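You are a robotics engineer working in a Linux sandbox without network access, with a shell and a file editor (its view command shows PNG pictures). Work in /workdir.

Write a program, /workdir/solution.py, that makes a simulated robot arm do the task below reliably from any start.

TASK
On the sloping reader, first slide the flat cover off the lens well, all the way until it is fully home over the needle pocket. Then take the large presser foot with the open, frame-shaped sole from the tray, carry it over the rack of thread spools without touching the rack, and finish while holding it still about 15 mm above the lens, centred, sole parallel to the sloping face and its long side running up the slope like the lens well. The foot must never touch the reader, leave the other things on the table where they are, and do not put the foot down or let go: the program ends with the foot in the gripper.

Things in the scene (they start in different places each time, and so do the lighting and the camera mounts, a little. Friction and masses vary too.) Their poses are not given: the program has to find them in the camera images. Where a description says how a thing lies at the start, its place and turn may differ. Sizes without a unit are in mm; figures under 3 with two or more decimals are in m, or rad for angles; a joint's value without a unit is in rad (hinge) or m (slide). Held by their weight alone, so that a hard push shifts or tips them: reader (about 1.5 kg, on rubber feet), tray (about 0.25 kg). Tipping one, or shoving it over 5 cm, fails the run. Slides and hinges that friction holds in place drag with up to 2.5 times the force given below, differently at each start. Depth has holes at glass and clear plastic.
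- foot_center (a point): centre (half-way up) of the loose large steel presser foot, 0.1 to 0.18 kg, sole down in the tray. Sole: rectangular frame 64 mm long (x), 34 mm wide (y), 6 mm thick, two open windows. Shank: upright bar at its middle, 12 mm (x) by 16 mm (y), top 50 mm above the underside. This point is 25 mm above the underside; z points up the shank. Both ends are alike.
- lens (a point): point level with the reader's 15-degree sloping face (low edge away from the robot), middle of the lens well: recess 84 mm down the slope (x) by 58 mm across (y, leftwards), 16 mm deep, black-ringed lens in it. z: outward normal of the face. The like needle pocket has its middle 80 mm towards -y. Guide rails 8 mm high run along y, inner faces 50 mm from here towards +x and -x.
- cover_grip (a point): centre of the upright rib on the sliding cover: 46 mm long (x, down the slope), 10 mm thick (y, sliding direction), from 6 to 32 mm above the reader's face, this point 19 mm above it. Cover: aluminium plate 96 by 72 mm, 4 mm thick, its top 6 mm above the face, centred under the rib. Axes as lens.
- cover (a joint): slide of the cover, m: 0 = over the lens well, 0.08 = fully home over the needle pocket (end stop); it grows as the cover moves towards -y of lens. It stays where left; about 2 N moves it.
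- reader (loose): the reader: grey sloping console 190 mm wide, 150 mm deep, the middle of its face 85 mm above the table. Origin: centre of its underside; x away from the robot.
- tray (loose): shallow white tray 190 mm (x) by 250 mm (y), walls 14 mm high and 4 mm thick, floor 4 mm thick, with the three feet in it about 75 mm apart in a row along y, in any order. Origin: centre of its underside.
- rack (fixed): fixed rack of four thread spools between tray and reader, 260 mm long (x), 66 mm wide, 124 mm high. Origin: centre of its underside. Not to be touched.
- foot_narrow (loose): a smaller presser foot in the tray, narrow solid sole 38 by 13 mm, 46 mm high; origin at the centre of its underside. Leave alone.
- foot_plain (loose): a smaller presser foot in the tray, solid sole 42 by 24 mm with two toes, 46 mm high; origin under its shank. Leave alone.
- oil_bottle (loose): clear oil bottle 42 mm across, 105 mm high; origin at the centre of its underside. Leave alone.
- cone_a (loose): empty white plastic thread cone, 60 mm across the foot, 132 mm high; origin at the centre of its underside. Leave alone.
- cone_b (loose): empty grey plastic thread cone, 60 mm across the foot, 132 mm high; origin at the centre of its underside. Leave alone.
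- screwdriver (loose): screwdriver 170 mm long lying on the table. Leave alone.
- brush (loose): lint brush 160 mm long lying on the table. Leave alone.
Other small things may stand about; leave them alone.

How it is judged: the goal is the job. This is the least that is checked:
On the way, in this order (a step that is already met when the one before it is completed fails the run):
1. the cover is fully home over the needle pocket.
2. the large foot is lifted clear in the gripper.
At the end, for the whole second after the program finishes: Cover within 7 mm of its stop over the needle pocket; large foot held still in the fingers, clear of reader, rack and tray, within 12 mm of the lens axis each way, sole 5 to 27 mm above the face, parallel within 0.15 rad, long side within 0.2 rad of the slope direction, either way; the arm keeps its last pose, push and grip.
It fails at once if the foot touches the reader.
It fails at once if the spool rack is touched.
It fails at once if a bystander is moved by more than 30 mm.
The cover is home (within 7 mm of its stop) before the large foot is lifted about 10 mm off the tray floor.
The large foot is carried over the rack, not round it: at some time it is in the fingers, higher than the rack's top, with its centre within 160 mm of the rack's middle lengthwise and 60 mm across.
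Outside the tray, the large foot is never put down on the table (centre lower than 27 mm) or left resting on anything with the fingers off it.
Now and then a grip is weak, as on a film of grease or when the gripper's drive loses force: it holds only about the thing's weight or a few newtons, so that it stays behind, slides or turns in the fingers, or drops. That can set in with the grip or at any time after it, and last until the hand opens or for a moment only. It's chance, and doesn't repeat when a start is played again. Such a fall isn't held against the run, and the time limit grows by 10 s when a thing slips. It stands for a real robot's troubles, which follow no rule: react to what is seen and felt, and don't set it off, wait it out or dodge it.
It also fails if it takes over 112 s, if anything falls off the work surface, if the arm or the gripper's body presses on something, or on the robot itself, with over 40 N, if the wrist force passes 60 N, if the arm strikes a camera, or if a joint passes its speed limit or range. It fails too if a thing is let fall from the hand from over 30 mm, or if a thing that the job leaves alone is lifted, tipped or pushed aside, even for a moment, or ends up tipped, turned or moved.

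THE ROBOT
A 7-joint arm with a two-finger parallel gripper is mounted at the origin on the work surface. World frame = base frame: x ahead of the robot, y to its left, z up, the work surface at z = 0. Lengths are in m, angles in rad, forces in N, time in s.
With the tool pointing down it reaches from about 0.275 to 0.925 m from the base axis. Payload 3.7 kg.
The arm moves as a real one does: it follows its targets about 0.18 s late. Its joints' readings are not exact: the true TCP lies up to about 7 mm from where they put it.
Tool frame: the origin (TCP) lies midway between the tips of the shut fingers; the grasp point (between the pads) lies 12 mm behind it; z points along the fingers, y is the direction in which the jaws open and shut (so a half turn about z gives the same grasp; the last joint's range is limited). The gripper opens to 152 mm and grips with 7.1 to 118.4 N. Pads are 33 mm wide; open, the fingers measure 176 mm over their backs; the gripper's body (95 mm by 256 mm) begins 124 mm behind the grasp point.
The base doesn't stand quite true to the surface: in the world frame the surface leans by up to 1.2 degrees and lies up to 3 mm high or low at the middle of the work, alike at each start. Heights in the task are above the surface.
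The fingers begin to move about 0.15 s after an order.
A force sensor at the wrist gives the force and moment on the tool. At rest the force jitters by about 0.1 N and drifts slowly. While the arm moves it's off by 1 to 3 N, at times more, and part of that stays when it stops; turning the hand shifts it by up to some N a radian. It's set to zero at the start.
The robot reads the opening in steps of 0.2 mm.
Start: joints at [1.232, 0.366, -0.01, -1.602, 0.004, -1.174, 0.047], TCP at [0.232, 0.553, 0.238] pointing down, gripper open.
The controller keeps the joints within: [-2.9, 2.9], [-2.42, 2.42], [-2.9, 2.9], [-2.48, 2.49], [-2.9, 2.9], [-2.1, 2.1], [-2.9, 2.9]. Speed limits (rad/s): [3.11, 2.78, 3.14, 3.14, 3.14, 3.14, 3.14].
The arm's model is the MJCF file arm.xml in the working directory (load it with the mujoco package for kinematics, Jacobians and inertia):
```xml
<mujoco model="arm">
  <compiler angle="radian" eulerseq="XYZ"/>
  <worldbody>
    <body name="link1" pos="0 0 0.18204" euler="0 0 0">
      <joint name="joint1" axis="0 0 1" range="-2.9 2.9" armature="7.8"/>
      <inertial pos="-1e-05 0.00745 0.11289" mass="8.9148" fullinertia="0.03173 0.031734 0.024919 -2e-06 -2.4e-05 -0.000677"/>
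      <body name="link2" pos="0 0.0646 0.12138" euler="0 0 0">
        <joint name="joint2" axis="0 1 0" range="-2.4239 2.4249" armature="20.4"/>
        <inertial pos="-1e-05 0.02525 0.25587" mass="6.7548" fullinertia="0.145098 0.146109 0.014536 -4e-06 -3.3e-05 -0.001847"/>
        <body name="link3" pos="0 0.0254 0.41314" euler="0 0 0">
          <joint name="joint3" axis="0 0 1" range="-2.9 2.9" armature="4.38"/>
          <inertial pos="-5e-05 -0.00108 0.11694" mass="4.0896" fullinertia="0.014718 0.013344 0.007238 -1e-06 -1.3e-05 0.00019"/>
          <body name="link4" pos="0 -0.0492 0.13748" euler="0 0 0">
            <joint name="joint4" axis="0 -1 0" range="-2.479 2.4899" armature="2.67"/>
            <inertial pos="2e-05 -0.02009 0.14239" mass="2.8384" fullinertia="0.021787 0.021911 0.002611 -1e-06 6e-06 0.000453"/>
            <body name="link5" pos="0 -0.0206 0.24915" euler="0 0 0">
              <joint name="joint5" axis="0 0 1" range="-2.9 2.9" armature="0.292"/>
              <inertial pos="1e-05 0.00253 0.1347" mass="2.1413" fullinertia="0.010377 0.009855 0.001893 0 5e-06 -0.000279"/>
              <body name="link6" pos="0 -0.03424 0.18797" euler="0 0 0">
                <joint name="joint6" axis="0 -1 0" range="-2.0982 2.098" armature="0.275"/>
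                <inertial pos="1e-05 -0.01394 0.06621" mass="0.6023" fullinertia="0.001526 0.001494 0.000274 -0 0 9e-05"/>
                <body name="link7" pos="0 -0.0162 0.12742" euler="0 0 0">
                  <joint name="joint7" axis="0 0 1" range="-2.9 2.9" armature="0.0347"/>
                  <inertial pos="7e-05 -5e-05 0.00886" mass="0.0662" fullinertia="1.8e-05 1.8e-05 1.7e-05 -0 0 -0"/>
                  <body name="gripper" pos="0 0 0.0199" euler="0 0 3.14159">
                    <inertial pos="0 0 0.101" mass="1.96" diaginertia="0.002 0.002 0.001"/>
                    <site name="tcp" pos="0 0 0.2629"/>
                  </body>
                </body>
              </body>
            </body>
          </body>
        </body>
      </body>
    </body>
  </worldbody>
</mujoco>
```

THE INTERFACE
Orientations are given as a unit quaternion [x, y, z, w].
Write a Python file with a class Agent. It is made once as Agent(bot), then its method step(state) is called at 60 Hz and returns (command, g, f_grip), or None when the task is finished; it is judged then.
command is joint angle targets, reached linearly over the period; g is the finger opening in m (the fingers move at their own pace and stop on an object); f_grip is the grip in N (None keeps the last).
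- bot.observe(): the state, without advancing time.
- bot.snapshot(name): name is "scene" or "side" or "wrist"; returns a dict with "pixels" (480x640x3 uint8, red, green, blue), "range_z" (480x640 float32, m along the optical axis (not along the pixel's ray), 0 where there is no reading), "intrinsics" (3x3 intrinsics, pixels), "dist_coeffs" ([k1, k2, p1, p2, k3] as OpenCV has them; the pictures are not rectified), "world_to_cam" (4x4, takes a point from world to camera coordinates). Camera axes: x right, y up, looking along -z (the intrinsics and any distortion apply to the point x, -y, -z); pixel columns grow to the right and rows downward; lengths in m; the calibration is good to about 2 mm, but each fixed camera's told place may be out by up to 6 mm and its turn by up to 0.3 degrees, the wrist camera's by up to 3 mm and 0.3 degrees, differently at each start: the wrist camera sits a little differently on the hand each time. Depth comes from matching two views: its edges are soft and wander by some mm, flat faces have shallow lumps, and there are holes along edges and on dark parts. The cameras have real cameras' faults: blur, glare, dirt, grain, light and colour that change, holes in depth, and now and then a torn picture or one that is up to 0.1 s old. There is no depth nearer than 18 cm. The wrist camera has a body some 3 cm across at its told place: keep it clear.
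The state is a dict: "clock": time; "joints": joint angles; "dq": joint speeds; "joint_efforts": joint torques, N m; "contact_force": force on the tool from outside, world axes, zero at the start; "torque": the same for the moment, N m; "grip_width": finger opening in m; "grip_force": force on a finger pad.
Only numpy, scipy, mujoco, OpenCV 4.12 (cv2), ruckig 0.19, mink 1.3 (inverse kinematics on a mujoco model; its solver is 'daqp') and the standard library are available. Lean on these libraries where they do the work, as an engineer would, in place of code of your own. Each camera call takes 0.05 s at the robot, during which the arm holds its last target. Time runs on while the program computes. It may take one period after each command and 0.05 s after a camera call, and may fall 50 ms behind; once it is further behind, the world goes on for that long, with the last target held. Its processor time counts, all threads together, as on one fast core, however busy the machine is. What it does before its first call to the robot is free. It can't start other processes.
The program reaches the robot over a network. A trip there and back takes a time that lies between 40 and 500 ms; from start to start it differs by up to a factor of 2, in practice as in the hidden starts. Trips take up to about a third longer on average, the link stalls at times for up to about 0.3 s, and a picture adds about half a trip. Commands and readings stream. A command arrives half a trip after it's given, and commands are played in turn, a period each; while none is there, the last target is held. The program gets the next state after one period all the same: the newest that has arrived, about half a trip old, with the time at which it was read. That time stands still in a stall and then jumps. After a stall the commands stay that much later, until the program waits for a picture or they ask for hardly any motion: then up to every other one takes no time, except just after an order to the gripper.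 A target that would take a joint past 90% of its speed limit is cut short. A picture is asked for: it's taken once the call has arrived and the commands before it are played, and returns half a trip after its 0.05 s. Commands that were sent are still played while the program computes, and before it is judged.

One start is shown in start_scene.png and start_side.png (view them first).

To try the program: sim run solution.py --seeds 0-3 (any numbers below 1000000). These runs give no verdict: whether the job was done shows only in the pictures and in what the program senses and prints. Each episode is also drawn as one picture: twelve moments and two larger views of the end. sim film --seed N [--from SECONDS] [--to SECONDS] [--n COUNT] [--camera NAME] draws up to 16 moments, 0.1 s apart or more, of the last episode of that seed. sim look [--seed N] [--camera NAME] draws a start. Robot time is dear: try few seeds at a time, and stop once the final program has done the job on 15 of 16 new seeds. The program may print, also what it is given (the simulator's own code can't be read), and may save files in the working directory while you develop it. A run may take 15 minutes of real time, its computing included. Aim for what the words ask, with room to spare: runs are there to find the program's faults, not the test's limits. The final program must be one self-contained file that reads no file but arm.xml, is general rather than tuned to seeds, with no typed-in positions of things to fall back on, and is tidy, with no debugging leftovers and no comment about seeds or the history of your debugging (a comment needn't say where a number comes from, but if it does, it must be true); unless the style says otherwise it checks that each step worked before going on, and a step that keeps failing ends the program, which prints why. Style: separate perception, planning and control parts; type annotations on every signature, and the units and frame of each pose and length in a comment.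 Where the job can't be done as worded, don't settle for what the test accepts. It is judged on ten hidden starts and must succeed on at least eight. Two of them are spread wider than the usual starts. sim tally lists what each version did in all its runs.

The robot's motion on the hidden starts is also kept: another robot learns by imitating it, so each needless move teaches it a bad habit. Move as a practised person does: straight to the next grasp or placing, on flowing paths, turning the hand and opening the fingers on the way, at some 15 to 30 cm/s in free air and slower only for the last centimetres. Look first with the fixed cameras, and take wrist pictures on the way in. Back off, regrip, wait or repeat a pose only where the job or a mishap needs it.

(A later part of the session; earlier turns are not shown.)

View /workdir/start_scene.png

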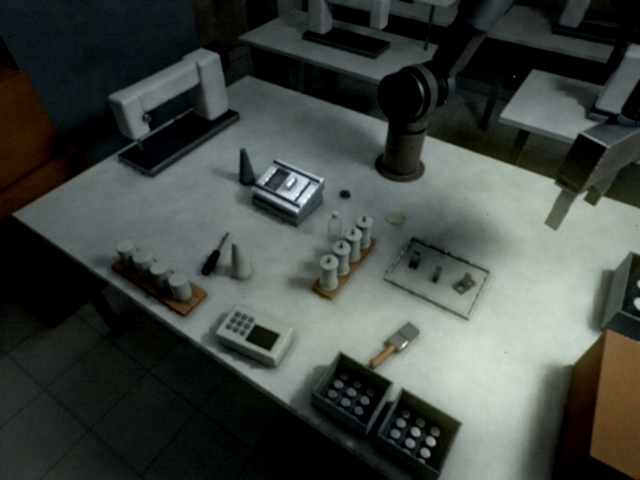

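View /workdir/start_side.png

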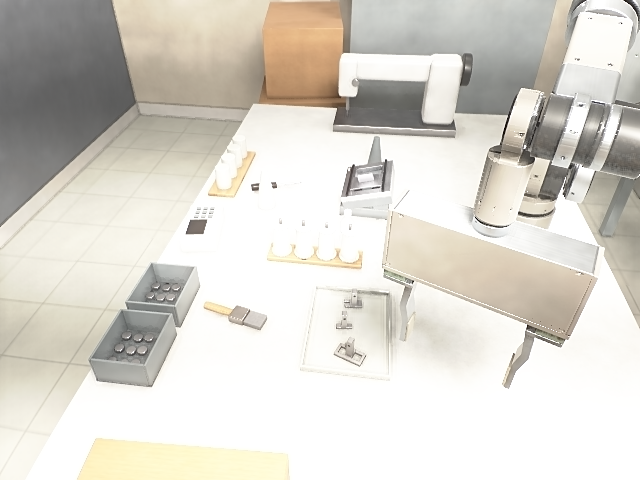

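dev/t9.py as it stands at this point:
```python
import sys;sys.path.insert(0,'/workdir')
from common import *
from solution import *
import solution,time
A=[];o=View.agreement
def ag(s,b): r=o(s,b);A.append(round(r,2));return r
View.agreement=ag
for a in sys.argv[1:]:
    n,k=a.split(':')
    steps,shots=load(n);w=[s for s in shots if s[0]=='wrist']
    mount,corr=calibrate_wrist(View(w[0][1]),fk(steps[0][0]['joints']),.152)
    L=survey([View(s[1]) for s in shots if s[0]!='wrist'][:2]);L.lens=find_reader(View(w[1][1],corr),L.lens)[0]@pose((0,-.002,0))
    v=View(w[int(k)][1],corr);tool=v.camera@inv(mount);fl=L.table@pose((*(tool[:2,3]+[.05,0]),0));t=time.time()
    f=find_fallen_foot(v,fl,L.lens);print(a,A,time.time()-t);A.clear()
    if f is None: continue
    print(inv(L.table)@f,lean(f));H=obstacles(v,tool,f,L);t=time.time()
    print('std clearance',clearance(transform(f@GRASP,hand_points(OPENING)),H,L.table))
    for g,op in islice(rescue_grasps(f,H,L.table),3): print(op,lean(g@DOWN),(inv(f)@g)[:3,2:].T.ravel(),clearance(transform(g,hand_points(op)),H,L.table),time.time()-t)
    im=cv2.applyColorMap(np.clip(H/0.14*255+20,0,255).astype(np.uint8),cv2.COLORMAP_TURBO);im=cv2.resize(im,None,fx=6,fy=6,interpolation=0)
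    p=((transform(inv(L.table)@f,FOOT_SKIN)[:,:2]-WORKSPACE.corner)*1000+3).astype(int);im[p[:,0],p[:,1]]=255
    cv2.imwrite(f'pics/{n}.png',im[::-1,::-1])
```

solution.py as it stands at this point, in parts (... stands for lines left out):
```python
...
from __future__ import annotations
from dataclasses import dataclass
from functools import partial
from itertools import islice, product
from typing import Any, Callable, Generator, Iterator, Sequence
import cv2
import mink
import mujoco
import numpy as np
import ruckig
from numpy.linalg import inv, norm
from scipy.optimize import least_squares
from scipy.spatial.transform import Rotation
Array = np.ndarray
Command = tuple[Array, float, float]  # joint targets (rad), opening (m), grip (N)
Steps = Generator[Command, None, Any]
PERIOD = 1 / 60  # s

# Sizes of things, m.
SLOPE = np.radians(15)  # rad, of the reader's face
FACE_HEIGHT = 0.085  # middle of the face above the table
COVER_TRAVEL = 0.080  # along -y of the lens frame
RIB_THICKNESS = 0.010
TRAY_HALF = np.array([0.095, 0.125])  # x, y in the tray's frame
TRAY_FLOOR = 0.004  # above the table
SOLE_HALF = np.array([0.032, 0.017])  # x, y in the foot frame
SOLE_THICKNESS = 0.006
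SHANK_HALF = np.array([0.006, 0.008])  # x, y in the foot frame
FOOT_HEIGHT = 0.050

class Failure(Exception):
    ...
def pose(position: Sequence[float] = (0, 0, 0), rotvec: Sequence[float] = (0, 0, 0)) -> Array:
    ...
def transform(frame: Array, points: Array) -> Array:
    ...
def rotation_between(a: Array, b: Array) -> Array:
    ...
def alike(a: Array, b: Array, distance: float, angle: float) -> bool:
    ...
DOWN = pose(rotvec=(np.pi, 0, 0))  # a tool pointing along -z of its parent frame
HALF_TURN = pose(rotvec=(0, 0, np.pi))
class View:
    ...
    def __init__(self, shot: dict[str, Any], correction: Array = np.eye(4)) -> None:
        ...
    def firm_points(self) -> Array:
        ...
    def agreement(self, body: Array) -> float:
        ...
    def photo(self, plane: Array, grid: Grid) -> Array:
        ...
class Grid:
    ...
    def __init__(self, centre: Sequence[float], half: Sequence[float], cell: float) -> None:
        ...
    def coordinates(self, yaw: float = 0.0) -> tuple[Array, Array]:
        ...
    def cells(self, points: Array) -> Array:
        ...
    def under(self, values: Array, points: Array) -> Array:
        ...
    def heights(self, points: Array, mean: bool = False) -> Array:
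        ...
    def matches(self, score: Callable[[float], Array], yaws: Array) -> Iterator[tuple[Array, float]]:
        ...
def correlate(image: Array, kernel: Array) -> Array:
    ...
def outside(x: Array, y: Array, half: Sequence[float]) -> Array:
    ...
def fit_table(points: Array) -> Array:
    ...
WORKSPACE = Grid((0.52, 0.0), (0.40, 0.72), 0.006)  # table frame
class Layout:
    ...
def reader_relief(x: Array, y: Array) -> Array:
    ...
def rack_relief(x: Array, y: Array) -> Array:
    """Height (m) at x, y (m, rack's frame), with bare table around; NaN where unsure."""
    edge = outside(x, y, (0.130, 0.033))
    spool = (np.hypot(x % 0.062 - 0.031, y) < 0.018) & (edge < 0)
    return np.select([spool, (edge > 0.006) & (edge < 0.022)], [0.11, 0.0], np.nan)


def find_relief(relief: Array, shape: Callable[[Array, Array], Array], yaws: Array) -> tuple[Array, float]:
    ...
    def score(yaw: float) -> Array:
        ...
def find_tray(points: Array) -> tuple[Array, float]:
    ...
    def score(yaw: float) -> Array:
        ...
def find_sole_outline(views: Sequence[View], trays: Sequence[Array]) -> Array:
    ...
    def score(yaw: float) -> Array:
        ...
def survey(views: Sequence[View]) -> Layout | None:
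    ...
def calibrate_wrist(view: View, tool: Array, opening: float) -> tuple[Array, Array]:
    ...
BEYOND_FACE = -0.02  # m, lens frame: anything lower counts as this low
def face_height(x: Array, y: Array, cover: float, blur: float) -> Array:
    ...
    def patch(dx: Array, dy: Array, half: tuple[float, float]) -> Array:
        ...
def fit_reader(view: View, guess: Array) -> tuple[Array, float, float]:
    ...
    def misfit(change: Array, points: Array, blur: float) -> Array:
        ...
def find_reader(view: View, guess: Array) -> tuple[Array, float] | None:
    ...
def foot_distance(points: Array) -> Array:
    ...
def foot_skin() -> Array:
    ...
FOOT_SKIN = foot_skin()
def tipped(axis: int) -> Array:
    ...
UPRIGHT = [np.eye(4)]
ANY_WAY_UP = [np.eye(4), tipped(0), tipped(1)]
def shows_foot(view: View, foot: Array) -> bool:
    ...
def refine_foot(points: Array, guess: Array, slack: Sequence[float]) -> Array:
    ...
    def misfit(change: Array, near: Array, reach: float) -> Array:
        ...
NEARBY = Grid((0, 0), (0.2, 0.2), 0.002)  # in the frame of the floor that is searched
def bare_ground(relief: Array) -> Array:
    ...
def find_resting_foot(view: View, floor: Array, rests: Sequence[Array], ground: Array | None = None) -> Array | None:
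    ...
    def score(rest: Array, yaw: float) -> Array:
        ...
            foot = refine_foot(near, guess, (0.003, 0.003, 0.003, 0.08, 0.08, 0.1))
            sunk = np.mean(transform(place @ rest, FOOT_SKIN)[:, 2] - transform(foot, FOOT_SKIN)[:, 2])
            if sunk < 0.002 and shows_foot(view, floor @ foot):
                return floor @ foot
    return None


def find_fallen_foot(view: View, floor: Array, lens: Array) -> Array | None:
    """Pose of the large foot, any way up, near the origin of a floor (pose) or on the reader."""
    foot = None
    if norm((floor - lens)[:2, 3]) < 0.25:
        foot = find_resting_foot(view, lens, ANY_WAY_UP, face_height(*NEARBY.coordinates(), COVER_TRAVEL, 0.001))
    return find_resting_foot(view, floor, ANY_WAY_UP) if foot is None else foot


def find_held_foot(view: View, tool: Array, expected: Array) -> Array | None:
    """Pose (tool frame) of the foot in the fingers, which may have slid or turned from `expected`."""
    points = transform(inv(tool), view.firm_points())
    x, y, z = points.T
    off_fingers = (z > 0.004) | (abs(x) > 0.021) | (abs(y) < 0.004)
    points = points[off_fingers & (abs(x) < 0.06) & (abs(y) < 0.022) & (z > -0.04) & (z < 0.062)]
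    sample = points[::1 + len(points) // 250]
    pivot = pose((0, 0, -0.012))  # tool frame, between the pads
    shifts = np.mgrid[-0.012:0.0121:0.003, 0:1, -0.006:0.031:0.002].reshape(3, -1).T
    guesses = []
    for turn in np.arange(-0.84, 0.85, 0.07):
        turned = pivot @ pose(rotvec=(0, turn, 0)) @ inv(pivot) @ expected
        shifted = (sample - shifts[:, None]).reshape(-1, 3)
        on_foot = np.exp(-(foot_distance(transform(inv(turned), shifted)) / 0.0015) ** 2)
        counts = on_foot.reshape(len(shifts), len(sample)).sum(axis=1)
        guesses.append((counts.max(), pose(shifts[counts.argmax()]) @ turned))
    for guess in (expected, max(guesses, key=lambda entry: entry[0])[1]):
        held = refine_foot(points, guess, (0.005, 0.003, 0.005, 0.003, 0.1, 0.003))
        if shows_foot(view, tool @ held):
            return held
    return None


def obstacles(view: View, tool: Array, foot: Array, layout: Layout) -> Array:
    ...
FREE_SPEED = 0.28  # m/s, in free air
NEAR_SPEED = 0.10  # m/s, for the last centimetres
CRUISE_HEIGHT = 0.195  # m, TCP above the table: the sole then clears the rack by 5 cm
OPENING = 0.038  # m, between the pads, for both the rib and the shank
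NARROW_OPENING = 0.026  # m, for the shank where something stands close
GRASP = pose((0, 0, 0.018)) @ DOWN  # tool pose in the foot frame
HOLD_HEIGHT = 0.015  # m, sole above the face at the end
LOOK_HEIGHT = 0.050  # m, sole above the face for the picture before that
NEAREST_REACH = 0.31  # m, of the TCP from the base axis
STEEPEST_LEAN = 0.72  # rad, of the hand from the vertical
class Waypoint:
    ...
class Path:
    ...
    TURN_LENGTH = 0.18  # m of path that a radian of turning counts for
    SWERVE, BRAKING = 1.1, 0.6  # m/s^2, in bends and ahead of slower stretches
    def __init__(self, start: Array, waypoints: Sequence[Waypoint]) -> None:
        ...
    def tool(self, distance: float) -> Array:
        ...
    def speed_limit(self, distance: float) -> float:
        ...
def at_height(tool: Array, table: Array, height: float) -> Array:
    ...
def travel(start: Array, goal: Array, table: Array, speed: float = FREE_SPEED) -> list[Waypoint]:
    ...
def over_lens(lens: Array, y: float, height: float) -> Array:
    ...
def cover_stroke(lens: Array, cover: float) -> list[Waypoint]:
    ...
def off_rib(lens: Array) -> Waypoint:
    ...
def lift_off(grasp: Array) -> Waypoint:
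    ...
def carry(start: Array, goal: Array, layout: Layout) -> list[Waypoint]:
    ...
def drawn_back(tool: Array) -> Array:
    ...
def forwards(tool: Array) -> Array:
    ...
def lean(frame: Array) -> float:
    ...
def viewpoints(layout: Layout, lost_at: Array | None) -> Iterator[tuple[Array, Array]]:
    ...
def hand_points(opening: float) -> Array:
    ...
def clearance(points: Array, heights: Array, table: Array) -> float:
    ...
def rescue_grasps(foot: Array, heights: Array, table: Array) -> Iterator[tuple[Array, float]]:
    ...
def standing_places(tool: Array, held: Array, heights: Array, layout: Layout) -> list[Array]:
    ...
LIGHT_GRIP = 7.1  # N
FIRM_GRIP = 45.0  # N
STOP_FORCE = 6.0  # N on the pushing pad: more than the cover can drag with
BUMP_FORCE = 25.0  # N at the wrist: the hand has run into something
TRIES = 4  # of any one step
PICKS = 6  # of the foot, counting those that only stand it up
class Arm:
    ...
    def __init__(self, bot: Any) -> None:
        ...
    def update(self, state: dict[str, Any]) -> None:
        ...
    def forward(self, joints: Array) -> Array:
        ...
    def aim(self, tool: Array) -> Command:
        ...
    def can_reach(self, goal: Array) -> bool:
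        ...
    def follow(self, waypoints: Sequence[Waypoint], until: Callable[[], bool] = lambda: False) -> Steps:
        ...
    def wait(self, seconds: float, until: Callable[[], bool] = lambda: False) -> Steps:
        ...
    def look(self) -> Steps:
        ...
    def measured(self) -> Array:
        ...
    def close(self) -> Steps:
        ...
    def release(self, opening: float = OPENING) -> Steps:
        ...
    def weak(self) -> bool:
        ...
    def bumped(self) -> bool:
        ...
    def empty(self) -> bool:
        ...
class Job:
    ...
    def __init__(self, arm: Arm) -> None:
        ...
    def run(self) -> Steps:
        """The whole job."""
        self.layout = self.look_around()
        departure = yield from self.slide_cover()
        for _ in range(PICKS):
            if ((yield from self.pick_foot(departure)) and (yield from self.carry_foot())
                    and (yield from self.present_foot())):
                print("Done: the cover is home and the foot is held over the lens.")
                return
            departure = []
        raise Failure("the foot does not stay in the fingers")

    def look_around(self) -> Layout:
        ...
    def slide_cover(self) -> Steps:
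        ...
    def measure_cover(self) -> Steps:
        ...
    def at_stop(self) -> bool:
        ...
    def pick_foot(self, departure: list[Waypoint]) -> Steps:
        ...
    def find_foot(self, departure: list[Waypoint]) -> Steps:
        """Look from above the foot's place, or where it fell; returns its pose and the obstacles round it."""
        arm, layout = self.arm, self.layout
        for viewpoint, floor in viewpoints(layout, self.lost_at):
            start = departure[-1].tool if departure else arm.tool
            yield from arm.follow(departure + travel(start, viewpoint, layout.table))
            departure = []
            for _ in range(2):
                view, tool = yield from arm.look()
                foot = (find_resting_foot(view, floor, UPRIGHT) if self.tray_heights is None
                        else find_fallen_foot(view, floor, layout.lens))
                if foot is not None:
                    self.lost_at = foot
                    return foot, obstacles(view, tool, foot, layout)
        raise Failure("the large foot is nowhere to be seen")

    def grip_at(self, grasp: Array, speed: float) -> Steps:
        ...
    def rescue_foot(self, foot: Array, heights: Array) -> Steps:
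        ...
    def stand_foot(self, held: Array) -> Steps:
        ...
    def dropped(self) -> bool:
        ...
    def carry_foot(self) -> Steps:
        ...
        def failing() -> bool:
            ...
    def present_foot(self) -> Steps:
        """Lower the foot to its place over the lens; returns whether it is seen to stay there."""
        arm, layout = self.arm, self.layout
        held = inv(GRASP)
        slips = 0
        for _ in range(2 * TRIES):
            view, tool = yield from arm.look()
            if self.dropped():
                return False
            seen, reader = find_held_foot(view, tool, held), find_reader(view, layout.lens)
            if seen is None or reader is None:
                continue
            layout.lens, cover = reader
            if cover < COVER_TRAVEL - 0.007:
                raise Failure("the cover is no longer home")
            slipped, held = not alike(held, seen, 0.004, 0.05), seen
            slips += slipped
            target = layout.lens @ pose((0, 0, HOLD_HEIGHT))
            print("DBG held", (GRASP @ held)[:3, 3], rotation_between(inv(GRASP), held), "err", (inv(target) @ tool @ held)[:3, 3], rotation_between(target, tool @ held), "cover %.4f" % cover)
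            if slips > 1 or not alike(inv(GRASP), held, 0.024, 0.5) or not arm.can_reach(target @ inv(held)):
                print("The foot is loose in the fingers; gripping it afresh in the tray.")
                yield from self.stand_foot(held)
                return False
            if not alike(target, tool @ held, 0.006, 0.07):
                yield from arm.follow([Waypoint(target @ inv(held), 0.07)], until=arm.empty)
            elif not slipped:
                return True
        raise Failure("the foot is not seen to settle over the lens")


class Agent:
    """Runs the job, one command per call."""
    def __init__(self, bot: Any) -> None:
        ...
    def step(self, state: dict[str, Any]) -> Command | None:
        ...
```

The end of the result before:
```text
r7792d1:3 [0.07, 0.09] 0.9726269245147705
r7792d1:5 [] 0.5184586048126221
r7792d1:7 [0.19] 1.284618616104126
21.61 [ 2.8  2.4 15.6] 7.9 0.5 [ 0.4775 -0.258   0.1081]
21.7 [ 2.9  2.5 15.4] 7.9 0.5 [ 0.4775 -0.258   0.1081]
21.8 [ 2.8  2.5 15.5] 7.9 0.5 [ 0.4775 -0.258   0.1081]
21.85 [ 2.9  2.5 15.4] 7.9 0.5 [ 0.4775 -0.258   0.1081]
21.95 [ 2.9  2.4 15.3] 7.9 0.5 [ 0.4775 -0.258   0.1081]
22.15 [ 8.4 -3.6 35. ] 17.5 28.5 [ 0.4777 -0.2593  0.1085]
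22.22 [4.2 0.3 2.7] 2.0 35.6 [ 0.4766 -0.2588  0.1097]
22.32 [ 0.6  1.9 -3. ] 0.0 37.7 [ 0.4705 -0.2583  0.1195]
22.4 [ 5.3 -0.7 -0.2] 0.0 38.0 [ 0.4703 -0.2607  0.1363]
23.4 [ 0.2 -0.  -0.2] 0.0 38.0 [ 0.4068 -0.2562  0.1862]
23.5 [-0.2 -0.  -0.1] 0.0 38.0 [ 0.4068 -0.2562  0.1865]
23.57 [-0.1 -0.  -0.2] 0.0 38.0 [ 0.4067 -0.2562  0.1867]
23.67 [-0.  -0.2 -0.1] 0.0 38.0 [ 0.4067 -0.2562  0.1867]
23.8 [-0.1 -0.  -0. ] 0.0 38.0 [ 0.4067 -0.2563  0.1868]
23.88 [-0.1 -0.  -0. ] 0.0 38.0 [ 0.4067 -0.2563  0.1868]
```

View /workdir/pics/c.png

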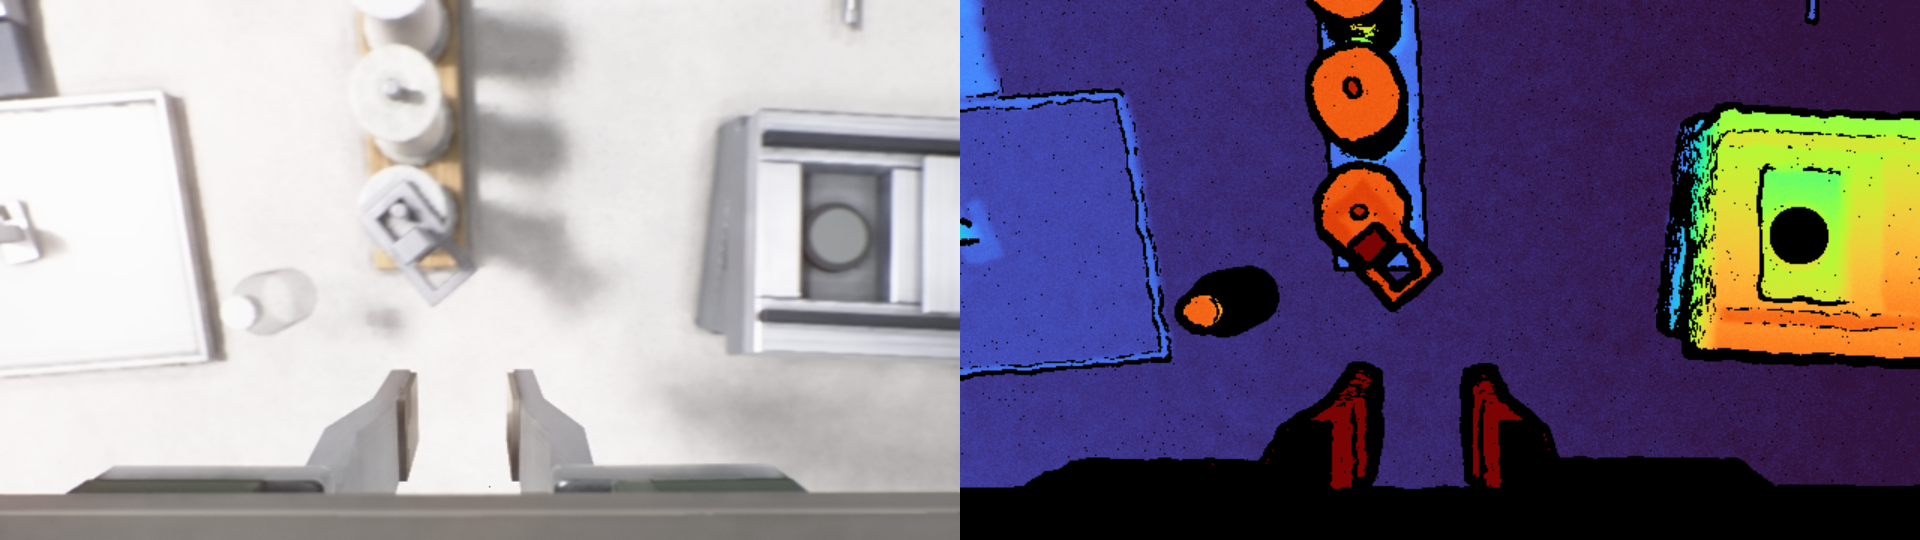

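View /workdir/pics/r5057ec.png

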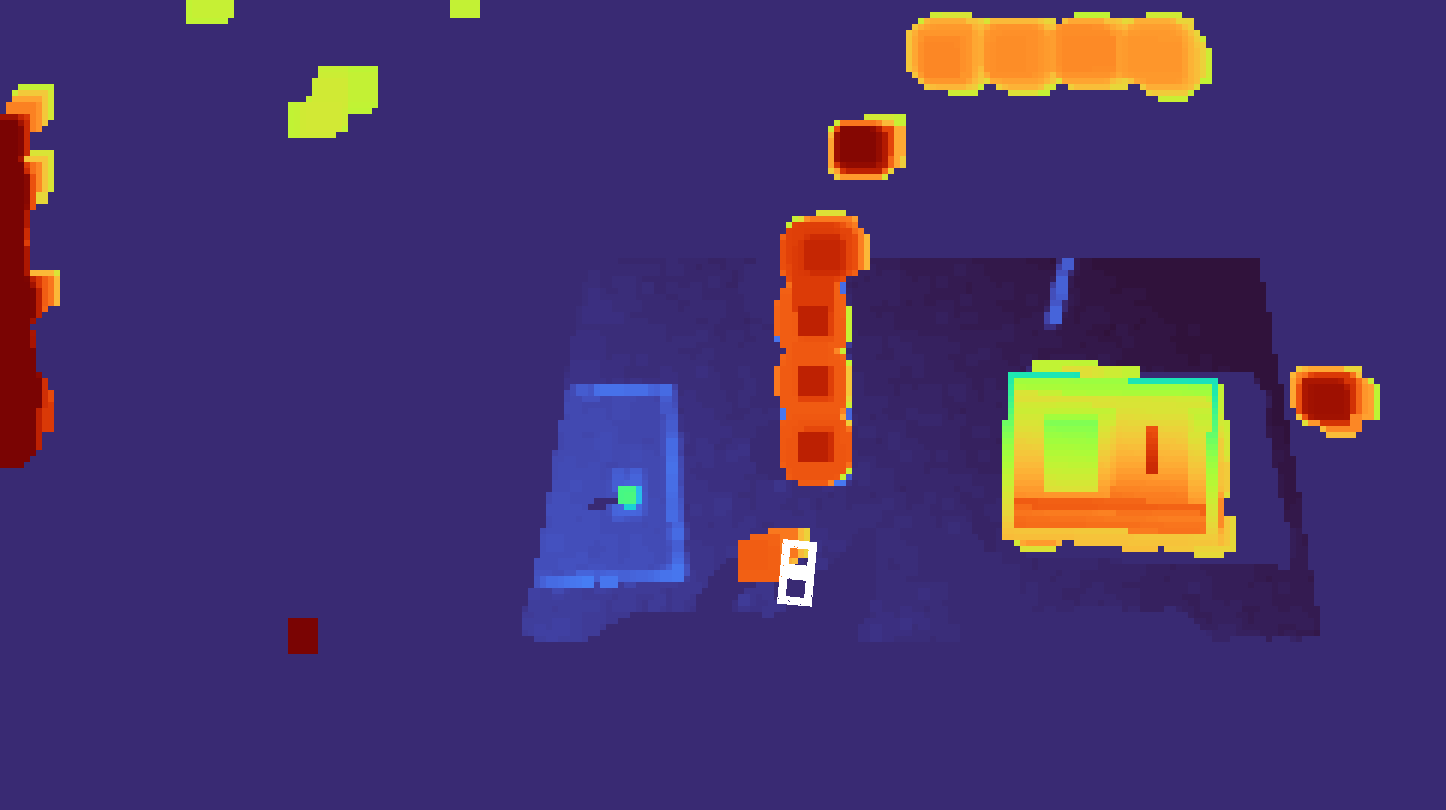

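```bash
cd /workdir; python - <<'E'
s=open('solution.py').read()
def rep(a,b):
    global s
    assert a in s,a
    s=s.replace(a,b)
a=s.index("def find_fallen_foot");b=s.index("def find_held_foot")
s=s[:a]+'''def find_fallen_foot(view: View, floor: Array, layout: Layout) -> Array | None:
    """Pose of the large foot near the origin of a floor (pose): on the reader, on that floor or on a spool."""
    searches = [(floor, ANY_WAY_UP, None), (floor @ pose((0, 0, SPOOL_HEIGHT - 0.01)), UPRIGHT, np.zeros(NEARBY.shape))]
    if norm((floor - layout.lens)[:2, 3]) < 0.25:
        searches.insert(0, (layout.lens, ANY_WAY_UP, face_height(*NEARBY.coordinates(), COVER_TRAVEL, 0.001)))
    for search in searches:
        foot = find_resting_foot(view, *search)
        if foot is not None:
            return foot
    return None


'''+s[b:]
rep("find_fallen_foot(view, floor, layout.lens)","find_fallen_foot(view, floor, layout)")
rep("TRAY_HALF =","SPOOL_HEIGHT = 0.108  # top of the rack's spools above the table, without their pins\nTRAY_HALF =")
rep("[0.11, 0.0]","[SPOOL_HEIGHT, 0.0]")
import re
s=re.sub(r' +print\("DBG.*\n','',s)
rep('''            elif not slipped:
                return True
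''','''            elif not slipped:
                x, y, z = 1000 * (inv(layout.lens) @ tool @ held)[:3, 3]
                print(f"Done: cover at {1000 * cover:.0f} mm; sole {z:.0f} mm above the face, "
                      f"{np.hypot(x, y):.0f} mm off the lens axis, "
                      f"{norm(rotation_between(target, tool @ held)):.2f} rad askew.")
                return True
''')
rep('''                print("Done: the cover is home and the foot is held over the lens.")
''','')
open('solution.py','w').write(s)
E
sed -i 's/fl,L.lens)/fl,L)/; s/\[.05,0\]/[.07,0]/' dev/t9.py; OMP_NUM_THREADS=1 python dev/t9.py r7792d1:3 r7792d1:5 r54730f:3; cat solution.py | sed -n '295,$p'
```

```text
r7792d1:3 [0.07, 0.09, 0.67] 1.2622160911560059
r7792d1:5 [0.89, 0.89] 0.7340104579925537
[[ 0.7643 -0.6449  0.0058  0.4784]
 [ 0.6449  0.7642 -0.0087 -0.0829]
 [ 0.0012  0.0104  0.9999  0.1006]
 [ 0.      0.      0.      1.    ]] 0.026660479958110887
std clearance 0.0023826754784762177
0.038 0.026660479958110887 [ 0.    -0.    -1.    -0.011  0.     0.016] 0.005961158525700547 0.006186008453369141
0.038 0.026660479958110887 [ 0.    -0.    -1.    -0.     0.     0.022] 0.006382456767177885 0.007536888122558594
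0.026 0.026660479958110887 [ 0.    -0.    -1.    -0.     0.     0.022] 0.00620496557929448 0.008308887481689453
r54730f:3 [0.89, 0.9] 0.5859944820404053
[[-0.9191 -0.0805 -0.3858  0.4235]
 [-0.394   0.176   0.9021 -0.0622]
 [-0.0047  0.9811 -0.1935  0.0116]
 [ 0.      0.      0.      1.    ]] 1.7484835283778886
std clearance -0.15219491970097473
0.038 0.6485021825459468 [-0.     -0.8912 -0.4536 -0.      0.005   0.0262] 0.006967811698075517 0.009459972381591797
0.026 0.6485021825459468 [-0.     -0.8912 -0.4536 -0.      0.005   0.0262] 0.006605464625108315 0.010030984878540039
0.038 0.6485021825459468 [-0.     -0.8912 -0.4536 -0.      0.0053  0.0307] 0.006183605393954924 0.010524749755859375
    return Layout(table, table @ lens, table @ rack, table @ tray, table @ foot, relief)


# ---- The wrist camera's place on the hand --------------------------------------------

def calibrate_wrist(view: View, tool: Array, opening: float) -> tuple[Array, Array]:
    """The camera's pose in the tool frame, and in the frame of its told pose.

    The view is taken at rest with the pads `opening` (m) apart; they must lie evenly about the TCP.
    """
    told = inv(tool) @ view.camera
    x, y, z = transform(inv(tool), view.points).T
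    on_pad = (abs(x) < 0.010) & (abs(z + 0.025) < 0.012) & (abs(abs(y) - opening / 2) < 0.007)
    left, right = y[on_pad & (y > 0)], y[on_pad & (y < 0)]
    offset = (np.median(left) + np.median(right)) / 2 if min(len(left), len(right)) > 30 else 0.0
    mount = pose((0, -offset, 0)) @ told
    return mount, inv(told) @ mount


# ---- The reader, from the wrist camera -----------------------------------------------

BEYOND_FACE = -0.02  # m, lens frame: anything lower counts as this low


def face_height(x: Array, y: Array, cover: float, blur: float) -> Array:
    """Height above the face at x, y (m, lens frame), with the cover slid by `cover` (m)."""

    def patch(dx: Array, dy: Array, half: tuple[float, float]) -> Array:
        return np.clip(0.5 - outside(dx, dy, half) / blur, 0, 1)

    wells = patch(x, y, (0.042, 0.029)) + patch(x, y + COVER_TRAVEL, (0.042, 0.029))
    z = 0.008 * patch(abs(x) - 0.054, y, (0.004, 1.0)) - 0.016 * wells
    z += (0.006 - z) * patch(x, y + cover, (0.048, 0.036))
    z += 0.026 * patch(x, y + cover, (0.023, RIB_THICKNESS / 2))
    return z + (BEYOND_FACE - z) * (1 - patch(x, y + COVER_TRAVEL / 2, (0.075, 0.095)))


def fit_reader(view: View, guess: Array) -> tuple[Array, float, float]:
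    """From a close guess of the lens pose: that pose, the cover's slide (m) and the share of points that fit."""
    lens, cover = guess, None

    def misfit(change: Array, points: Array, blur: float) -> Array:
        x, y, z = transform(inv(pose(change[:3], change[3:6])), points).T
        return np.maximum(z, BEYOND_FACE) - face_height(x, y, change[6], blur)

    for blur in (0.016, 0.008, 0.004):
        points, eye = transform(inv(lens), view.points[::3]), transform(inv(lens), view.camera[:3, 3])
        sunk = points[:, 2] < 0  # these are judged where their ray crosses the face
        points[sunk, :2] += (eye[:2] - points[sunk, :2]) * (points[sunk, 2:] / (points[sunk, 2:] - eye[2]))
        centred = outside(points[:, 0], points[:, 1] + COVER_TRAVEL / 2, (0.075, 0.095))
        points = points[(centred < 0.02) & (points[:, 2] < 0.042)]
        if cover is None:
            rib = points[(outside(points[:, 0], points[:, 1] + COVER_TRAVEL / 2, (0.025, 0.06)) < 0)
                         & (points[:, 2] > 0.022)]
            if len(rib) < 20:
                return guess, 0.0, 0.0
            cover = -np.median(rib[:, 1])
        fit = least_squares(misfit, np.r_[np.zeros(6), cover], args=(points[::1 + len(points) // 4000], blur),
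                            loss="cauchy", f_scale=blur / 2, x_scale=[1, 1, 1, 12, 12, 12, 1], max_nfev=8, ftol=1e-3)
        lens, cover = lens @ pose(fit.x[:3], fit.x[3:6]), float(fit.x[6])
    return lens, cover, float(np.mean(abs(fit.fun) < 0.003))


def find_reader(view: View, guess: Array) -> tuple[Array, float] | None:
    """Pose of the lens and the cover's slide (m), even if the reader is some way off the guess."""
    fits = []
    for x, y in ((0, 0), (0, -0.02), (0, 0.02), (0.015, 0), (-0.015, 0), (0, -0.04)):  # m, lens frame
        fits.append(fit_reader(view, guess @ pose((x, y, 0))))
        if fits[-1][2] > 0.82:
            break
    lens, cover, share = max(fits, key=lambda fit: fit[2])
    return (lens, cover) if share > 0.7 else None


# ---- The large foot, from the wrist camera -------------------------------------------

def foot_distance(points: Array) -> Array:
    """Signed distance (m) of points (m, foot frame) from the foot's surface."""
    x, y, z = points.T
    frame = np.maximum(outside(x, y, SOLE_HALF), -outside(abs(x) - 0.016, y, (0.0085, 0.009)))
    sole = np.maximum(frame, abs(z - SOLE_THICKNESS / 2) - SOLE_THICKNESS / 2)
    shank = np.maximum(outside(x, y, SHANK_HALF), abs(z - FOOT_HEIGHT / 2) - FOOT_HEIGHT / 2)
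    return np.minimum(sole, shank)


def foot_skin() -> Array:
    """Points (m, foot frame) all over the foot's surface, a millimetre apart."""
    lattice = np.mgrid[-31.7:32:64j, -16.7:17:34j, 0.3:49.7:50j].reshape(3, -1).T / 1000
    distance = foot_distance(lattice)
    return lattice[(distance < 0.0001) & (distance > -0.001)]


FOOT_SKIN = foot_skin()


def tipped(axis: int) -> Array:
    """Pose of the foot fallen over along its x (0) or y (1), in the frame of the floor under it."""
    angle = np.pi / 2 + np.arctan2(SOLE_HALF[axis] - SHANK_HALF[axis], FOOT_HEIGHT - SOLE_THICKNESS)
    turned = pose(rotvec=angle * np.eye(3)[1 - axis])
    skin = transform(turned, FOOT_SKIN)
    return pose((*-skin[:, :2].mean(axis=0), -skin[:, 2].min())) @ turned


UPRIGHT = [np.eye(4)]
ANY_WAY_UP = [np.eye(4), tipped(0), tipped(1)]


def shows_foot(view: View, foot: Array) -> bool:
    """Whether the view shows both the frame sole and the shank of a foot at this pose."""
    skin, in_sole = transform(foot, FOOT_SKIN), FOOT_SKIN[:, 2] < SOLE_THICKNESS
    return view.agreement(skin[in_sole]) > 0.7 and view.agreement(skin[~in_sole]) > 0.35


def refine_foot(points: Array, guess: Array, slack: Sequence[float]) -> Array:
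    """Foot pose fitted to points (m; same frame as the guess).

    slack: how far the guess may be out along (m) and about (rad) the foot's axes.
    """

    def misfit(change: Array, near: Array, reach: float) -> Array:
        distance = foot_distance(transform(inv(pose(change[:3], change[3:])), near))
        return np.r_[np.arctan(3 * distance / reach), change / slack]

    for reach in (0.009, 0.0045):
        local = transform(inv(guess), points)
        near = local[foot_distance(local) < reach]
        fit = least_squares(misfit, np.zeros(6), args=(near[::1 + len(near) // 1500], reach),
                            x_scale=np.array([1, 1, 1, 40, 40, 40]) / 1000, max_nfev=12, ftol=1e-3)
        guess = guess @ pose(fit.x[:3], fit.x[3:])
    return guess


NEARBY = Grid((0, 0), (0.2, 0.2), 0.002)  # in the frame of the floor that is searched


def bare_ground(relief: Array) -> Array:
    """A relief (m, on NEARBY; NaN where unseen) without the small things on it."""
    neutral = 255 * (np.indices(relief.shape).sum(axis=0) % 2)  # a chequer does not shift a median
    graded = np.where(np.isnan(relief), neutral, np.clip(relief * 4000 + 128, 0, 255)).astype(np.uint8)
    return (cv2.medianBlur(graded, 41) - 127.5) / 4000


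def find_resting_foot(view: View, floor: Array, rests: Sequence[Array], ground: Array | None = None) -> Array | None:
    """Pose of the large foot near the floor's origin, or None if nothing there is shaped like it.

    floor: a pose whose xy plane is about that of the surface under the foot.
    rests: ways in which the foot may rest, as poses in the frame of that surface.
    ground: the surface's height (m, on NEARBY), where it is not simply flat.
    """
    window = Grid((0, 0), (0.056, 0.056), NEARBY.cell)
    points = transform(inv(floor), view.firm_points())
    points = points[(outside(points[:, 0], points[:, 1], -NEARBY.corner) < 0) & (points[:, 2] < 0.085)]
    relief = NEARBY.heights(points, mean=True)
    ground = bare_ground(relief) if ground is None else ground
    raised = points[points[:, 2] > NEARBY.under(ground, points) + 0.003]
    levels = ((0.003, 0.7), (0.026, 0.3))  # height above the ground (m), weight
    above = [np.nan_to_num(np.sign(relief - ground - level)) for level, _ in levels]

    def score(rest: Array, yaw: float) -> Array:
        model = window.heights(transform(pose(rotvec=(0, 0, yaw)) @ rest, FOOT_SKIN))
        total = np.zeros(NEARBY.shape)
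        for (level, weight), seen in zip(levels, above):
            solid = (model > level).astype(np.uint8)
            around = cv2.dilate(solid, np.ones((7, 7))) - solid
            total += weight / 2 * correlate(seen, solid / solid.sum() - around / around.sum())
        return total

    for rest in rests:
        span = np.pi if rest[2, 2] > 0.99 else 2 * np.pi  # upright, both ends are alike
        for place, match in islice(NEARBY.matches(partial(score, rest), np.arange(0, span, np.pi / 18)), 3):
            if match < 0.35:
                break
            place[2, 3] = NEARBY.under(ground, place[None, :3, 3])[0]
            near = raised[norm(raised[:, :2] - place[:2, 3], axis=1) < 0.06]
            propped = [pose((0, 0, lift)) @ place @ rest for lift in np.arange(0, 0.019, 0.002)]
            guess = max(propped, key=lambda foot: np.sum(abs(foot_distance(transform(inv(foot), near))) < 0.001))
            foot = refine_foot(near, guess, (0.003, 0.003, 0.003, 0.08, 0.08, 0.1))
            sunk = np.mean(transform(place @ rest, FOOT_SKIN)[:, 2] - transform(foot, FOOT_SKIN)[:, 2])
            if sunk < 0.002 and shows_foot(view, floor @ foot):
                return floor @ foot
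    return None


def find_fallen_foot(view: View, floor: Array, layout: Layout) -> Array | None:
    """Pose of the large foot near the origin of a floor (pose): on the reader, on that floor or on a spool."""
    searches = [(floor, ANY_WAY_UP, None), (floor @ pose((0, 0, SPOOL_HEIGHT - 0.01)), UPRIGHT, np.zeros(NEARBY.shape))]
    if norm((floor - layout.lens)[:2, 3]) < 0.25:
        searches.insert(0, (layout.lens, ANY_WAY_UP, face_height(*NEARBY.coordinates(), COVER_TRAVEL, 0.001)))
    for search in searches:
        foot = find_resting_foot(view, *search)
        if foot is not None:
            return foot
    return None


def find_held_foot(view: View, tool: Array, expected: Array) -> Array | None:
    """Pose (tool frame) of the foot in the fingers, which may have slid or turned from `expected`."""
    points = transform(inv(tool), view.firm_points())
    x, y, z = points.T
    off_fingers = (z > 0.004) | (abs(x) > 0.021) | (abs(y) < 0.004)
    points = points[off_fingers & (abs(x) < 0.06) & (abs(y) < 0.022) & (z > -0.04) & (z < 0.062)]
    sample = points[::1 + len(points) // 250]
    pivot = pose((0, 0, -0.012))  # tool frame, between the pads
    shifts = np.mgrid[-0.012:0.0121:0.003, 0:1, -0.006:0.031:0.002].reshape(3, -1).T
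    guesses = []
    for turn in np.arange(-0.84, 0.85, 0.07):
        turned = pivot @ pose(rotvec=(0, turn, 0)) @ inv(pivot) @ expected
        shifted = (sample - shifts[:, None]).reshape(-1, 3)
        on_foot = np.exp(-(foot_distance(transform(inv(turned), shifted)) / 0.0015) ** 2)
        counts = on_foot.reshape(len(shifts), len(sample)).sum(axis=1)
        guesses.append((counts.max(), pose(shifts[counts.argmax()]) @ turned))
    for guess in (expected, max(guesses, key=lambda entry: entry[0])[1]):
        held = refine_foot(points, guess, (0.005, 0.003, 0.005, 0.003, 0.1, 0.003))
        if shows_foot(view, tool @ held):
            return held
    return None


def obstacles(view: View, tool: Array, foot: Array, layout: Layout) -> Array:
    """Height (m above the table, on WORKSPACE) of all but the hand and the foot, a little swollen."""
    points = view.firm_points()
    points = points[(transform(inv(tool), points)[:, 2] > 0.015)
                    & (foot_distance(transform(inv(foot), points)) > 0.005)]
    near = WORKSPACE.heights(transform(inv(layout.table), points), mean=True)
    far = cv2.medianBlur(np.nan_to_num(layout.relief), 3)
    heights = np.where(np.isfinite(near), near, np.where(far > 0.065, far, np.nanmedian(near)))
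    caps = cv2.dilate(heights - (heights < 0.065), np.ones((5, 5)))  # the clear bottle shows only its cap
    heights = np.maximum(cv2.dilate(heights, np.ones((2, 2))), caps)
    x, y = NEARBY.coordinates()
    face = np.dstack([x, y, face_height(x, y, COVER_TRAVEL, 0.001)])
    face = face[outside(x, y + COVER_TRAVEL / 2, (0.085, 0.105)) < 0]
    reader = WORKSPACE.heights(transform(inv(layout.table) @ layout.lens, face))
    return np.where(np.isfinite(reader), reader, heights)


# ======================================================================================
# Planning
# ======================================================================================

FREE_SPEED = 0.28  # m/s, in free air
NEAR_SPEED = 0.10  # m/s, for the last centimetres
CRUISE_HEIGHT = 0.195  # m, TCP above the table: the sole then clears the rack by 5 cm
OPENING = 0.038  # m, between the pads, for both the rib and the shank
NARROW_OPENING = 0.026  # m, for the shank where something stands close
GRASP = pose((0, 0, 0.018)) @ DOWN  # tool pose in the foot frame
HOLD_HEIGHT = 0.015  # m, sole above the face at the end
LOOK_HEIGHT = 0.050  # m, sole above the face for the picture before that
NEAREST_REACH = 0.31  # m, of the TCP from the base axis
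STEEPEST_LEAN = 0.72  # rad, of the hand from the vertical


@dataclass
class Waypoint:
    """A tool pose, the speed on the way to it (m/s) and how early its corner is cut (m)."""

    tool: Array
    speed: float = FREE_SPEED
    blend: float = 0.0


class Path:
    """A rounded polyline of tool poses, with a speed limit along it."""

    TURN_LENGTH = 0.18  # m of path that a radian of turning counts for
    SWERVE, BRAKING = 1.1, 0.6  # m/s^2, in bends and ahead of slower stretches

    def __init__(self, start: Array, waypoints: Sequence[Waypoint]) -> None:
        self.start = start
        corners = np.array([np.r_[tool[:3, 3], self.TURN_LENGTH * rotation_between(start, tool)]
                            for tool in [start, *(point.tool for point in waypoints)]])
        knots, speeds = [corners[0]], []
< truncated lines 291-507 >
...ing, self.grip

    def can_reach(self, goal: Array) -> bool:
        """Whether the joints can take the tool straight to a pose, with some range to spare."""
        joints, tool, path = self.joints, self.tool, Path(self.tool, [Waypoint(goal)])
        for distance in np.linspace(0, path.arc[-1], 2 + int(path.arc[-1] / 0.005)):
            self.aim(path.tool(distance))
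        spare = self.configuration.model.jnt_range[:, 1] - abs(self.joints)
        arrived = alike(self.forward(self.joints), goal, 0.002, 0.02)
        self.joints, self.tool = joints, tool
        return arrived and spare.min() > 0.1

    def follow(self, waypoints: Sequence[Waypoint], until: Callable[[], bool] = lambda: False) -> Steps:
        """Move along the waypoints; returns True if `until` came true and ended the move."""
        path = Path(self.tool, waypoints)
        timing, now, after = ruckig.Ruckig(1, PERIOD), ruckig.InputParameter(1), ruckig.OutputParameter(1)
        now.target_position, now.max_acceleration, now.max_jerk = [path.arc[-1]], [0.8], [12.0]
        stopped = braking = finished = False
        while not finished:
            distance, speed = now.current_position[0], now.current_velocity[0]
            limit = path.speed_limit(distance + 0.06 * speed)
            stopped = stopped or until()
            if not braking and path.arc[-1] - distance < 0.001 + 0.1 * speed + speed ** 2 / 1.4:
                braking, now.max_velocity = True, [max(speed, 0.02)]
            now.control_interface = (ruckig.ControlInterface.Position if braking
                                     else ruckig.ControlInterface.Velocity)
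            now.target_velocity = [0.0 if stopped or braking else limit]
            finished = timing.update(now, after) != ruckig.Result.Working and (stopped or braking)
            after.pass_to_input(now)
            yield self.aim(path.tool(after.new_position[0]))
        return stopped

    def wait(self, seconds: float, until: Callable[[], bool] = lambda: False) -> Steps:
        """Hold the pose for a time (s); returns True if `until` came true before it ran out."""
        for _ in range(round(seconds / PERIOD)):
            if until():
                return True
            yield self.joints, self.opening, self.grip
        return False

    def look(self) -> Steps:
        """Let the lagging arm arrive; returns the wrist camera's view and the tool's pose."""
        yield from self.wait(0.15)
        shot = self.bot.snapshot("wrist")
        self.update(self.bot.observe())
        view = View(shot, self.correction)
        return view, view.camera @ inv(self.mount)

    def measured(self) -> Array:
        """Tool pose by the newest joint readings."""
        return self.forward(self.state["joints"])

    def close(self) -> Steps:
        """Shut the fingers; returns whether they hold something as thick as the shank firmly."""
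        self.opening, self.grip = 0.0, FIRM_GRIP
        yield from self.wait(2.0, until=lambda: self.state["grip_width"] < 0.02)
        yield from self.wait(0.6, until=lambda: not self.weak() or self.empty())
        return not (self.weak() or self.empty() or self.state["grip_width"] > 0.02)

    def release(self, opening: float = OPENING) -> Steps:
        """Open the fingers to a width (m) and wait until they are there."""
        self.opening, self.grip = opening, FIRM_GRIP
        yield from self.wait(2.0, until=lambda: self.state["grip_width"] > opening - 0.003)

    def weak(self) -> bool:
        """Whether the pads press with much less than a firm grip."""
        return self.state["grip_force"] < FIRM_GRIP / 2

    def bumped(self) -> bool:
        """Whether the wrist feels much more than the work needs."""
        return norm(self.state["contact_force"]) > BUMP_FORCE

    def empty(self) -> bool:
        """Whether the fingers have shut further than the shank allows."""
        return self.state["grip_width"] < 0.009


class Job:
    """The task's steps in order, each checked before the next."""

    def __init__(self, arm: Arm) -> None:
        self.arm = arm
        self.layout: Layout  # set by the first step
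        self.tray_heights: Array | None = None  # obstacles round the foot's place, once seen closely
        self.lost_at: Array | None = None  # tool pose where the foot left the fingers

    def run(self) -> Steps:
        """The whole job."""
        self.layout = self.look_around()
        departure = yield from self.slide_cover()
        for _ in range(PICKS):
            if ((yield from self.pick_foot(departure)) and (yield from self.carry_foot())
                    and (yield from self.present_foot())):
                return
            departure = []
        raise Failure("the foot does not stay in the fingers")

    def look_around(self) -> Layout:
        """Find everything with the fixed cameras."""
        for _ in range(TRIES):
            layout = survey([View(self.arm.bot.snapshot(name)) for name in ("scene", "side")])
            if layout:
                return layout
        raise Failure("the fixed cameras do not show the reader, the rack and the tray")

    # ---- The cover -------------------------------------------------------------------

    def slide_cover(self) -> Steps:
        """Push the cover home; returns the waypoints that still lead the hand off it."""
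        arm, layout = self.arm, self.layout
        yield from arm.follow(travel(arm.tool, over_lens(layout.lens, -0.002, 0.07), layout.table))
        cover = yield from self.measure_cover()
        for _ in range(TRIES):
            yield from arm.follow(cover_stroke(layout.lens, cover), until=lambda: self.at_stop() or arm.bumped())
            yield from arm.wait(1.0, until=lambda: self.at_stop() or arm.bumped())
            if self.at_stop():
                return [off_rib(layout.lens)]
            print("The cover's stop was not felt; looking.")
            yield from arm.follow([off_rib(layout.lens), Waypoint(over_lens(layout.lens, -COVER_TRAVEL, 0.07))])
            cover = yield from self.measure_cover()
            if cover > COVER_TRAVEL - 0.002:
                return []
        raise Failure("the cover does not go home")

    def measure_cover(self) -> Steps:
        """Update the lens pose from a wrist picture; returns the cover's slide (m)."""
        for _ in range(TRIES):
            view, _ = yield from self.arm.look()
            found = find_reader(view, self.layout.lens)
            if found:
                self.layout.lens, cover = found
                return cover
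        raise Failure("the wrist camera does not show the reader")

    def at_stop(self) -> bool:
        """Whether the pushing pad meets more than the cover's drag, about where the stop should be."""
        push = 2 * self.arm.state["grip_force"]  # N: the reading is the mean of both pads
        slide = -(inv(self.layout.lens) @ self.arm.measured())[1, 3] - (OPENING - RIB_THICKNESS) / 2
        return push > STOP_FORCE and slide > COVER_TRAVEL - 0.004

    # ---- Taking the foot -------------------------------------------------------------

    def pick_foot(self, departure: list[Waypoint]) -> Steps:
        """Find and grip the foot; returns whether it is now held ready to carry."""
        arm, layout = self.arm, self.layout
        arm.opening = OPENING
        foot, heights = yield from self.find_foot(departure)
        grasp = min((foot @ GRASP, foot @ HALF_TURN @ GRASP), key=lambda tool: norm(rotation_between(arm.tool, tool)))
        clear = [opening for opening in (OPENING, NARROW_OPENING)
                 if clearance(transform(grasp, hand_points(opening)), heights, layout.table) > 0.004]
        if self.tray_heights is None:
            layout.foot, self.tray_heights = foot, heights
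        elif lean(foot) > 0.5 or not clear or not arm.can_reach(grasp):
            yield from self.rescue_foot(foot, heights)
            return False
        arm.opening = max(clear, default=NARROW_OPENING)
        return (yield from self.grip_at(grasp, NEAR_SPEED))

    def find_foot(self, departure: list[Waypoint]) -> Steps:
        """Look from above the foot's place, or where it fell; returns its pose and the obstacles round it."""
        arm, layout = self.arm, self.layout
        for viewpoint, floor in viewpoints(layout, self.lost_at):
            start = departure[-1].tool if departure else arm.tool
            yield from arm.follow(departure + travel(start, viewpoint, layout.table))
            departure = []
            for _ in range(2):
                view, tool = yield from arm.look()
                foot = (find_resting_foot(view, floor, UPRIGHT) if self.tray_heights is None
                        else find_fallen_foot(view, floor, layout))
                if foot is not None:
                    self.lost_at = foot
                    return foot, obstacles(view, tool, foot, layout)
        raise Failure("the large foot is nowhere to be seen")

    def grip_at(self, grasp: Array, speed: float) -> Steps:
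        """Go to a tool pose, the last stretch at a speed (m/s); returns whether the shank is gripped."""
        arm, opening = self.arm, self.arm.opening
        route = [*travel(arm.tool, drawn_back(grasp), self.layout.table, 0.2), Waypoint(grasp, speed)]
        if not (yield from arm.follow(route, until=arm.bumped)):
            for _ in range(2):
                if (yield from arm.close()):
                    return True
                print("The grip is not firm; opening again.")
                missed = arm.empty()
                yield from arm.release(opening)
                if missed:
                    break
        yield from arm.follow([Waypoint(drawn_back(grasp), NEAR_SPEED)])
        return False

    def rescue_foot(self, foot: Array, heights: Array) -> Steps:
        """Bring a foot that cannot be gripped from the top back to its place, upright."""
        arm, layout = self.arm, self.layout
        print("The foot lies awkwardly; standing it up in the tray.")
        for grasp, opening in rescue_grasps(foot, heights, layout.table):
            if arm.can_reach(grasp):
                arm.opening = opening
                if (yield from self.grip_at(grasp, 0.04)):
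                    yield from self.stand_foot(inv(grasp) @ foot)
                return
        raise Failure("the fallen foot lies where the fingers cannot get at it")

    def stand_foot(self, held: Array) -> Steps:
        """Stand the held foot (pose, tool frame) at its place in the tray and draw back."""
        arm, layout = self.arm, self.layout
        place = next(filter(arm.can_reach, standing_places(arm.tool, held, self.tray_heights, layout)), None)
        if place is None:
            raise Failure("there is no way to stand the foot in the tray")
        if not alike(arm.tool, place, 0.06, 0.3):
            yield from arm.follow(carry(arm.tool, pose((0, 0, 0.015)) @ place, layout), until=arm.empty)
            if self.dropped():
                return
        arm.grip = LIGHT_GRIP  # lets the shank slide, should the sole land early
        yield from arm.follow([Waypoint(place, 0.04)], until=arm.bumped)
        yield from arm.wait(0.2)
        yield from arm.release()
        yield from arm.follow([Waypoint(drawn_back(arm.tool), NEAR_SPEED)])
        self.lost_at = None

    def dropped(self) -> bool:
        """Whether the foot has left the fingers; notes where."""
        if self.arm.empty():
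            print("The foot has slipped out of the fingers.")
            self.lost_at = self.arm.forward(self.arm.last_holding)
        return self.arm.empty()

    # ---- Holding it over the lens ----------------------------------------------------

    def carry_foot(self) -> Steps:
        """Carry the foot over the rack to above the lens; returns whether it is still held."""
        arm, layout = self.arm, self.layout
        goal = layout.lens @ pose((0, 0, LOOK_HEIGHT)) @ GRASP

        def failing() -> bool:
            return arm.empty() or (arm.weak() and norm((arm.measured() - layout.foot)[:2, 3]) < 0.03)

        stopped = yield from arm.follow([lift_off(arm.tool), *carry(arm.tool, goal, layout)], until=failing)
        if stopped and not arm.empty():
            print("The grip went weak over the tray; looking.")
            view, tool = yield from arm.look()
            if self.dropped():
                return False
            held = find_held_foot(view, tool, inv(GRASP))
            if held is not None and (arm.weak() or not alike(inv(GRASP), held, 0.012, 0.3)):
                yield from self.stand_foot(held)
                return False
            yield from arm.follow(carry(arm.tool, goal, layout), until=arm.empty)
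        return not self.dropped()

    def present_foot(self) -> Steps:
        """Lower the foot to its place over the lens; returns whether it is seen to stay there."""
        arm, layout = self.arm, self.layout
        held = inv(GRASP)
        slips = 0
        for _ in range(2 * TRIES):
            view, tool = yield from arm.look()
            if self.dropped():
                return False
            seen, reader = find_held_foot(view, tool, held), find_reader(view, layout.lens)
            if seen is None or reader is None:
                continue
            layout.lens, cover = reader
            if cover < COVER_TRAVEL - 0.007:
                raise Failure("the cover is no longer home")
            slipped, held = not alike(held, seen, 0.004, 0.05), seen
            slips += slipped
            target = layout.lens @ pose((0, 0, HOLD_HEIGHT))
            if slips > 1 or not alike(inv(GRASP), held, 0.024, 0.5) or not arm.can_reach(target @ inv(held)):
                print("The foot is loose in the fingers; gripping it afresh in the tray.")
                yield from self.stand_foot(held)
                return False
            if not alike(target, tool @ held, 0.006, 0.07):
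                yield from arm.follow([Waypoint(target @ inv(held), 0.07)], until=arm.empty)
            elif not slipped:
                x, y, z = 1000 * (inv(layout.lens) @ tool @ held)[:3, 3]
                print(f"Done: cover at {1000 * cover:.0f} mm; sole {z:.0f} mm above the face, "
                      f"{np.hypot(x, y):.0f} mm off the lens axis, "
                      f"{norm(rotation_between(target, tool @ held)):.2f} rad askew.")
                return True
        raise Failure("the foot is not seen to settle over the lens")


class Agent:
    """Runs the job, one command per call."""

    def __init__(self, bot: Any) -> None:
        cv2.setNumThreads(1)
        self.arm = Arm(bot)
        self.steps = Job(self.arm).run()

    def step(self, state: dict[str, Any]) -> Command | None:
        """The next command, or None once the job is done or given up."""
        self.arm.update(state)
        try:
            return next(self.steps, None)
        except Failure as failure:
            print(f"Giving up: {failure}.")
            return None
```

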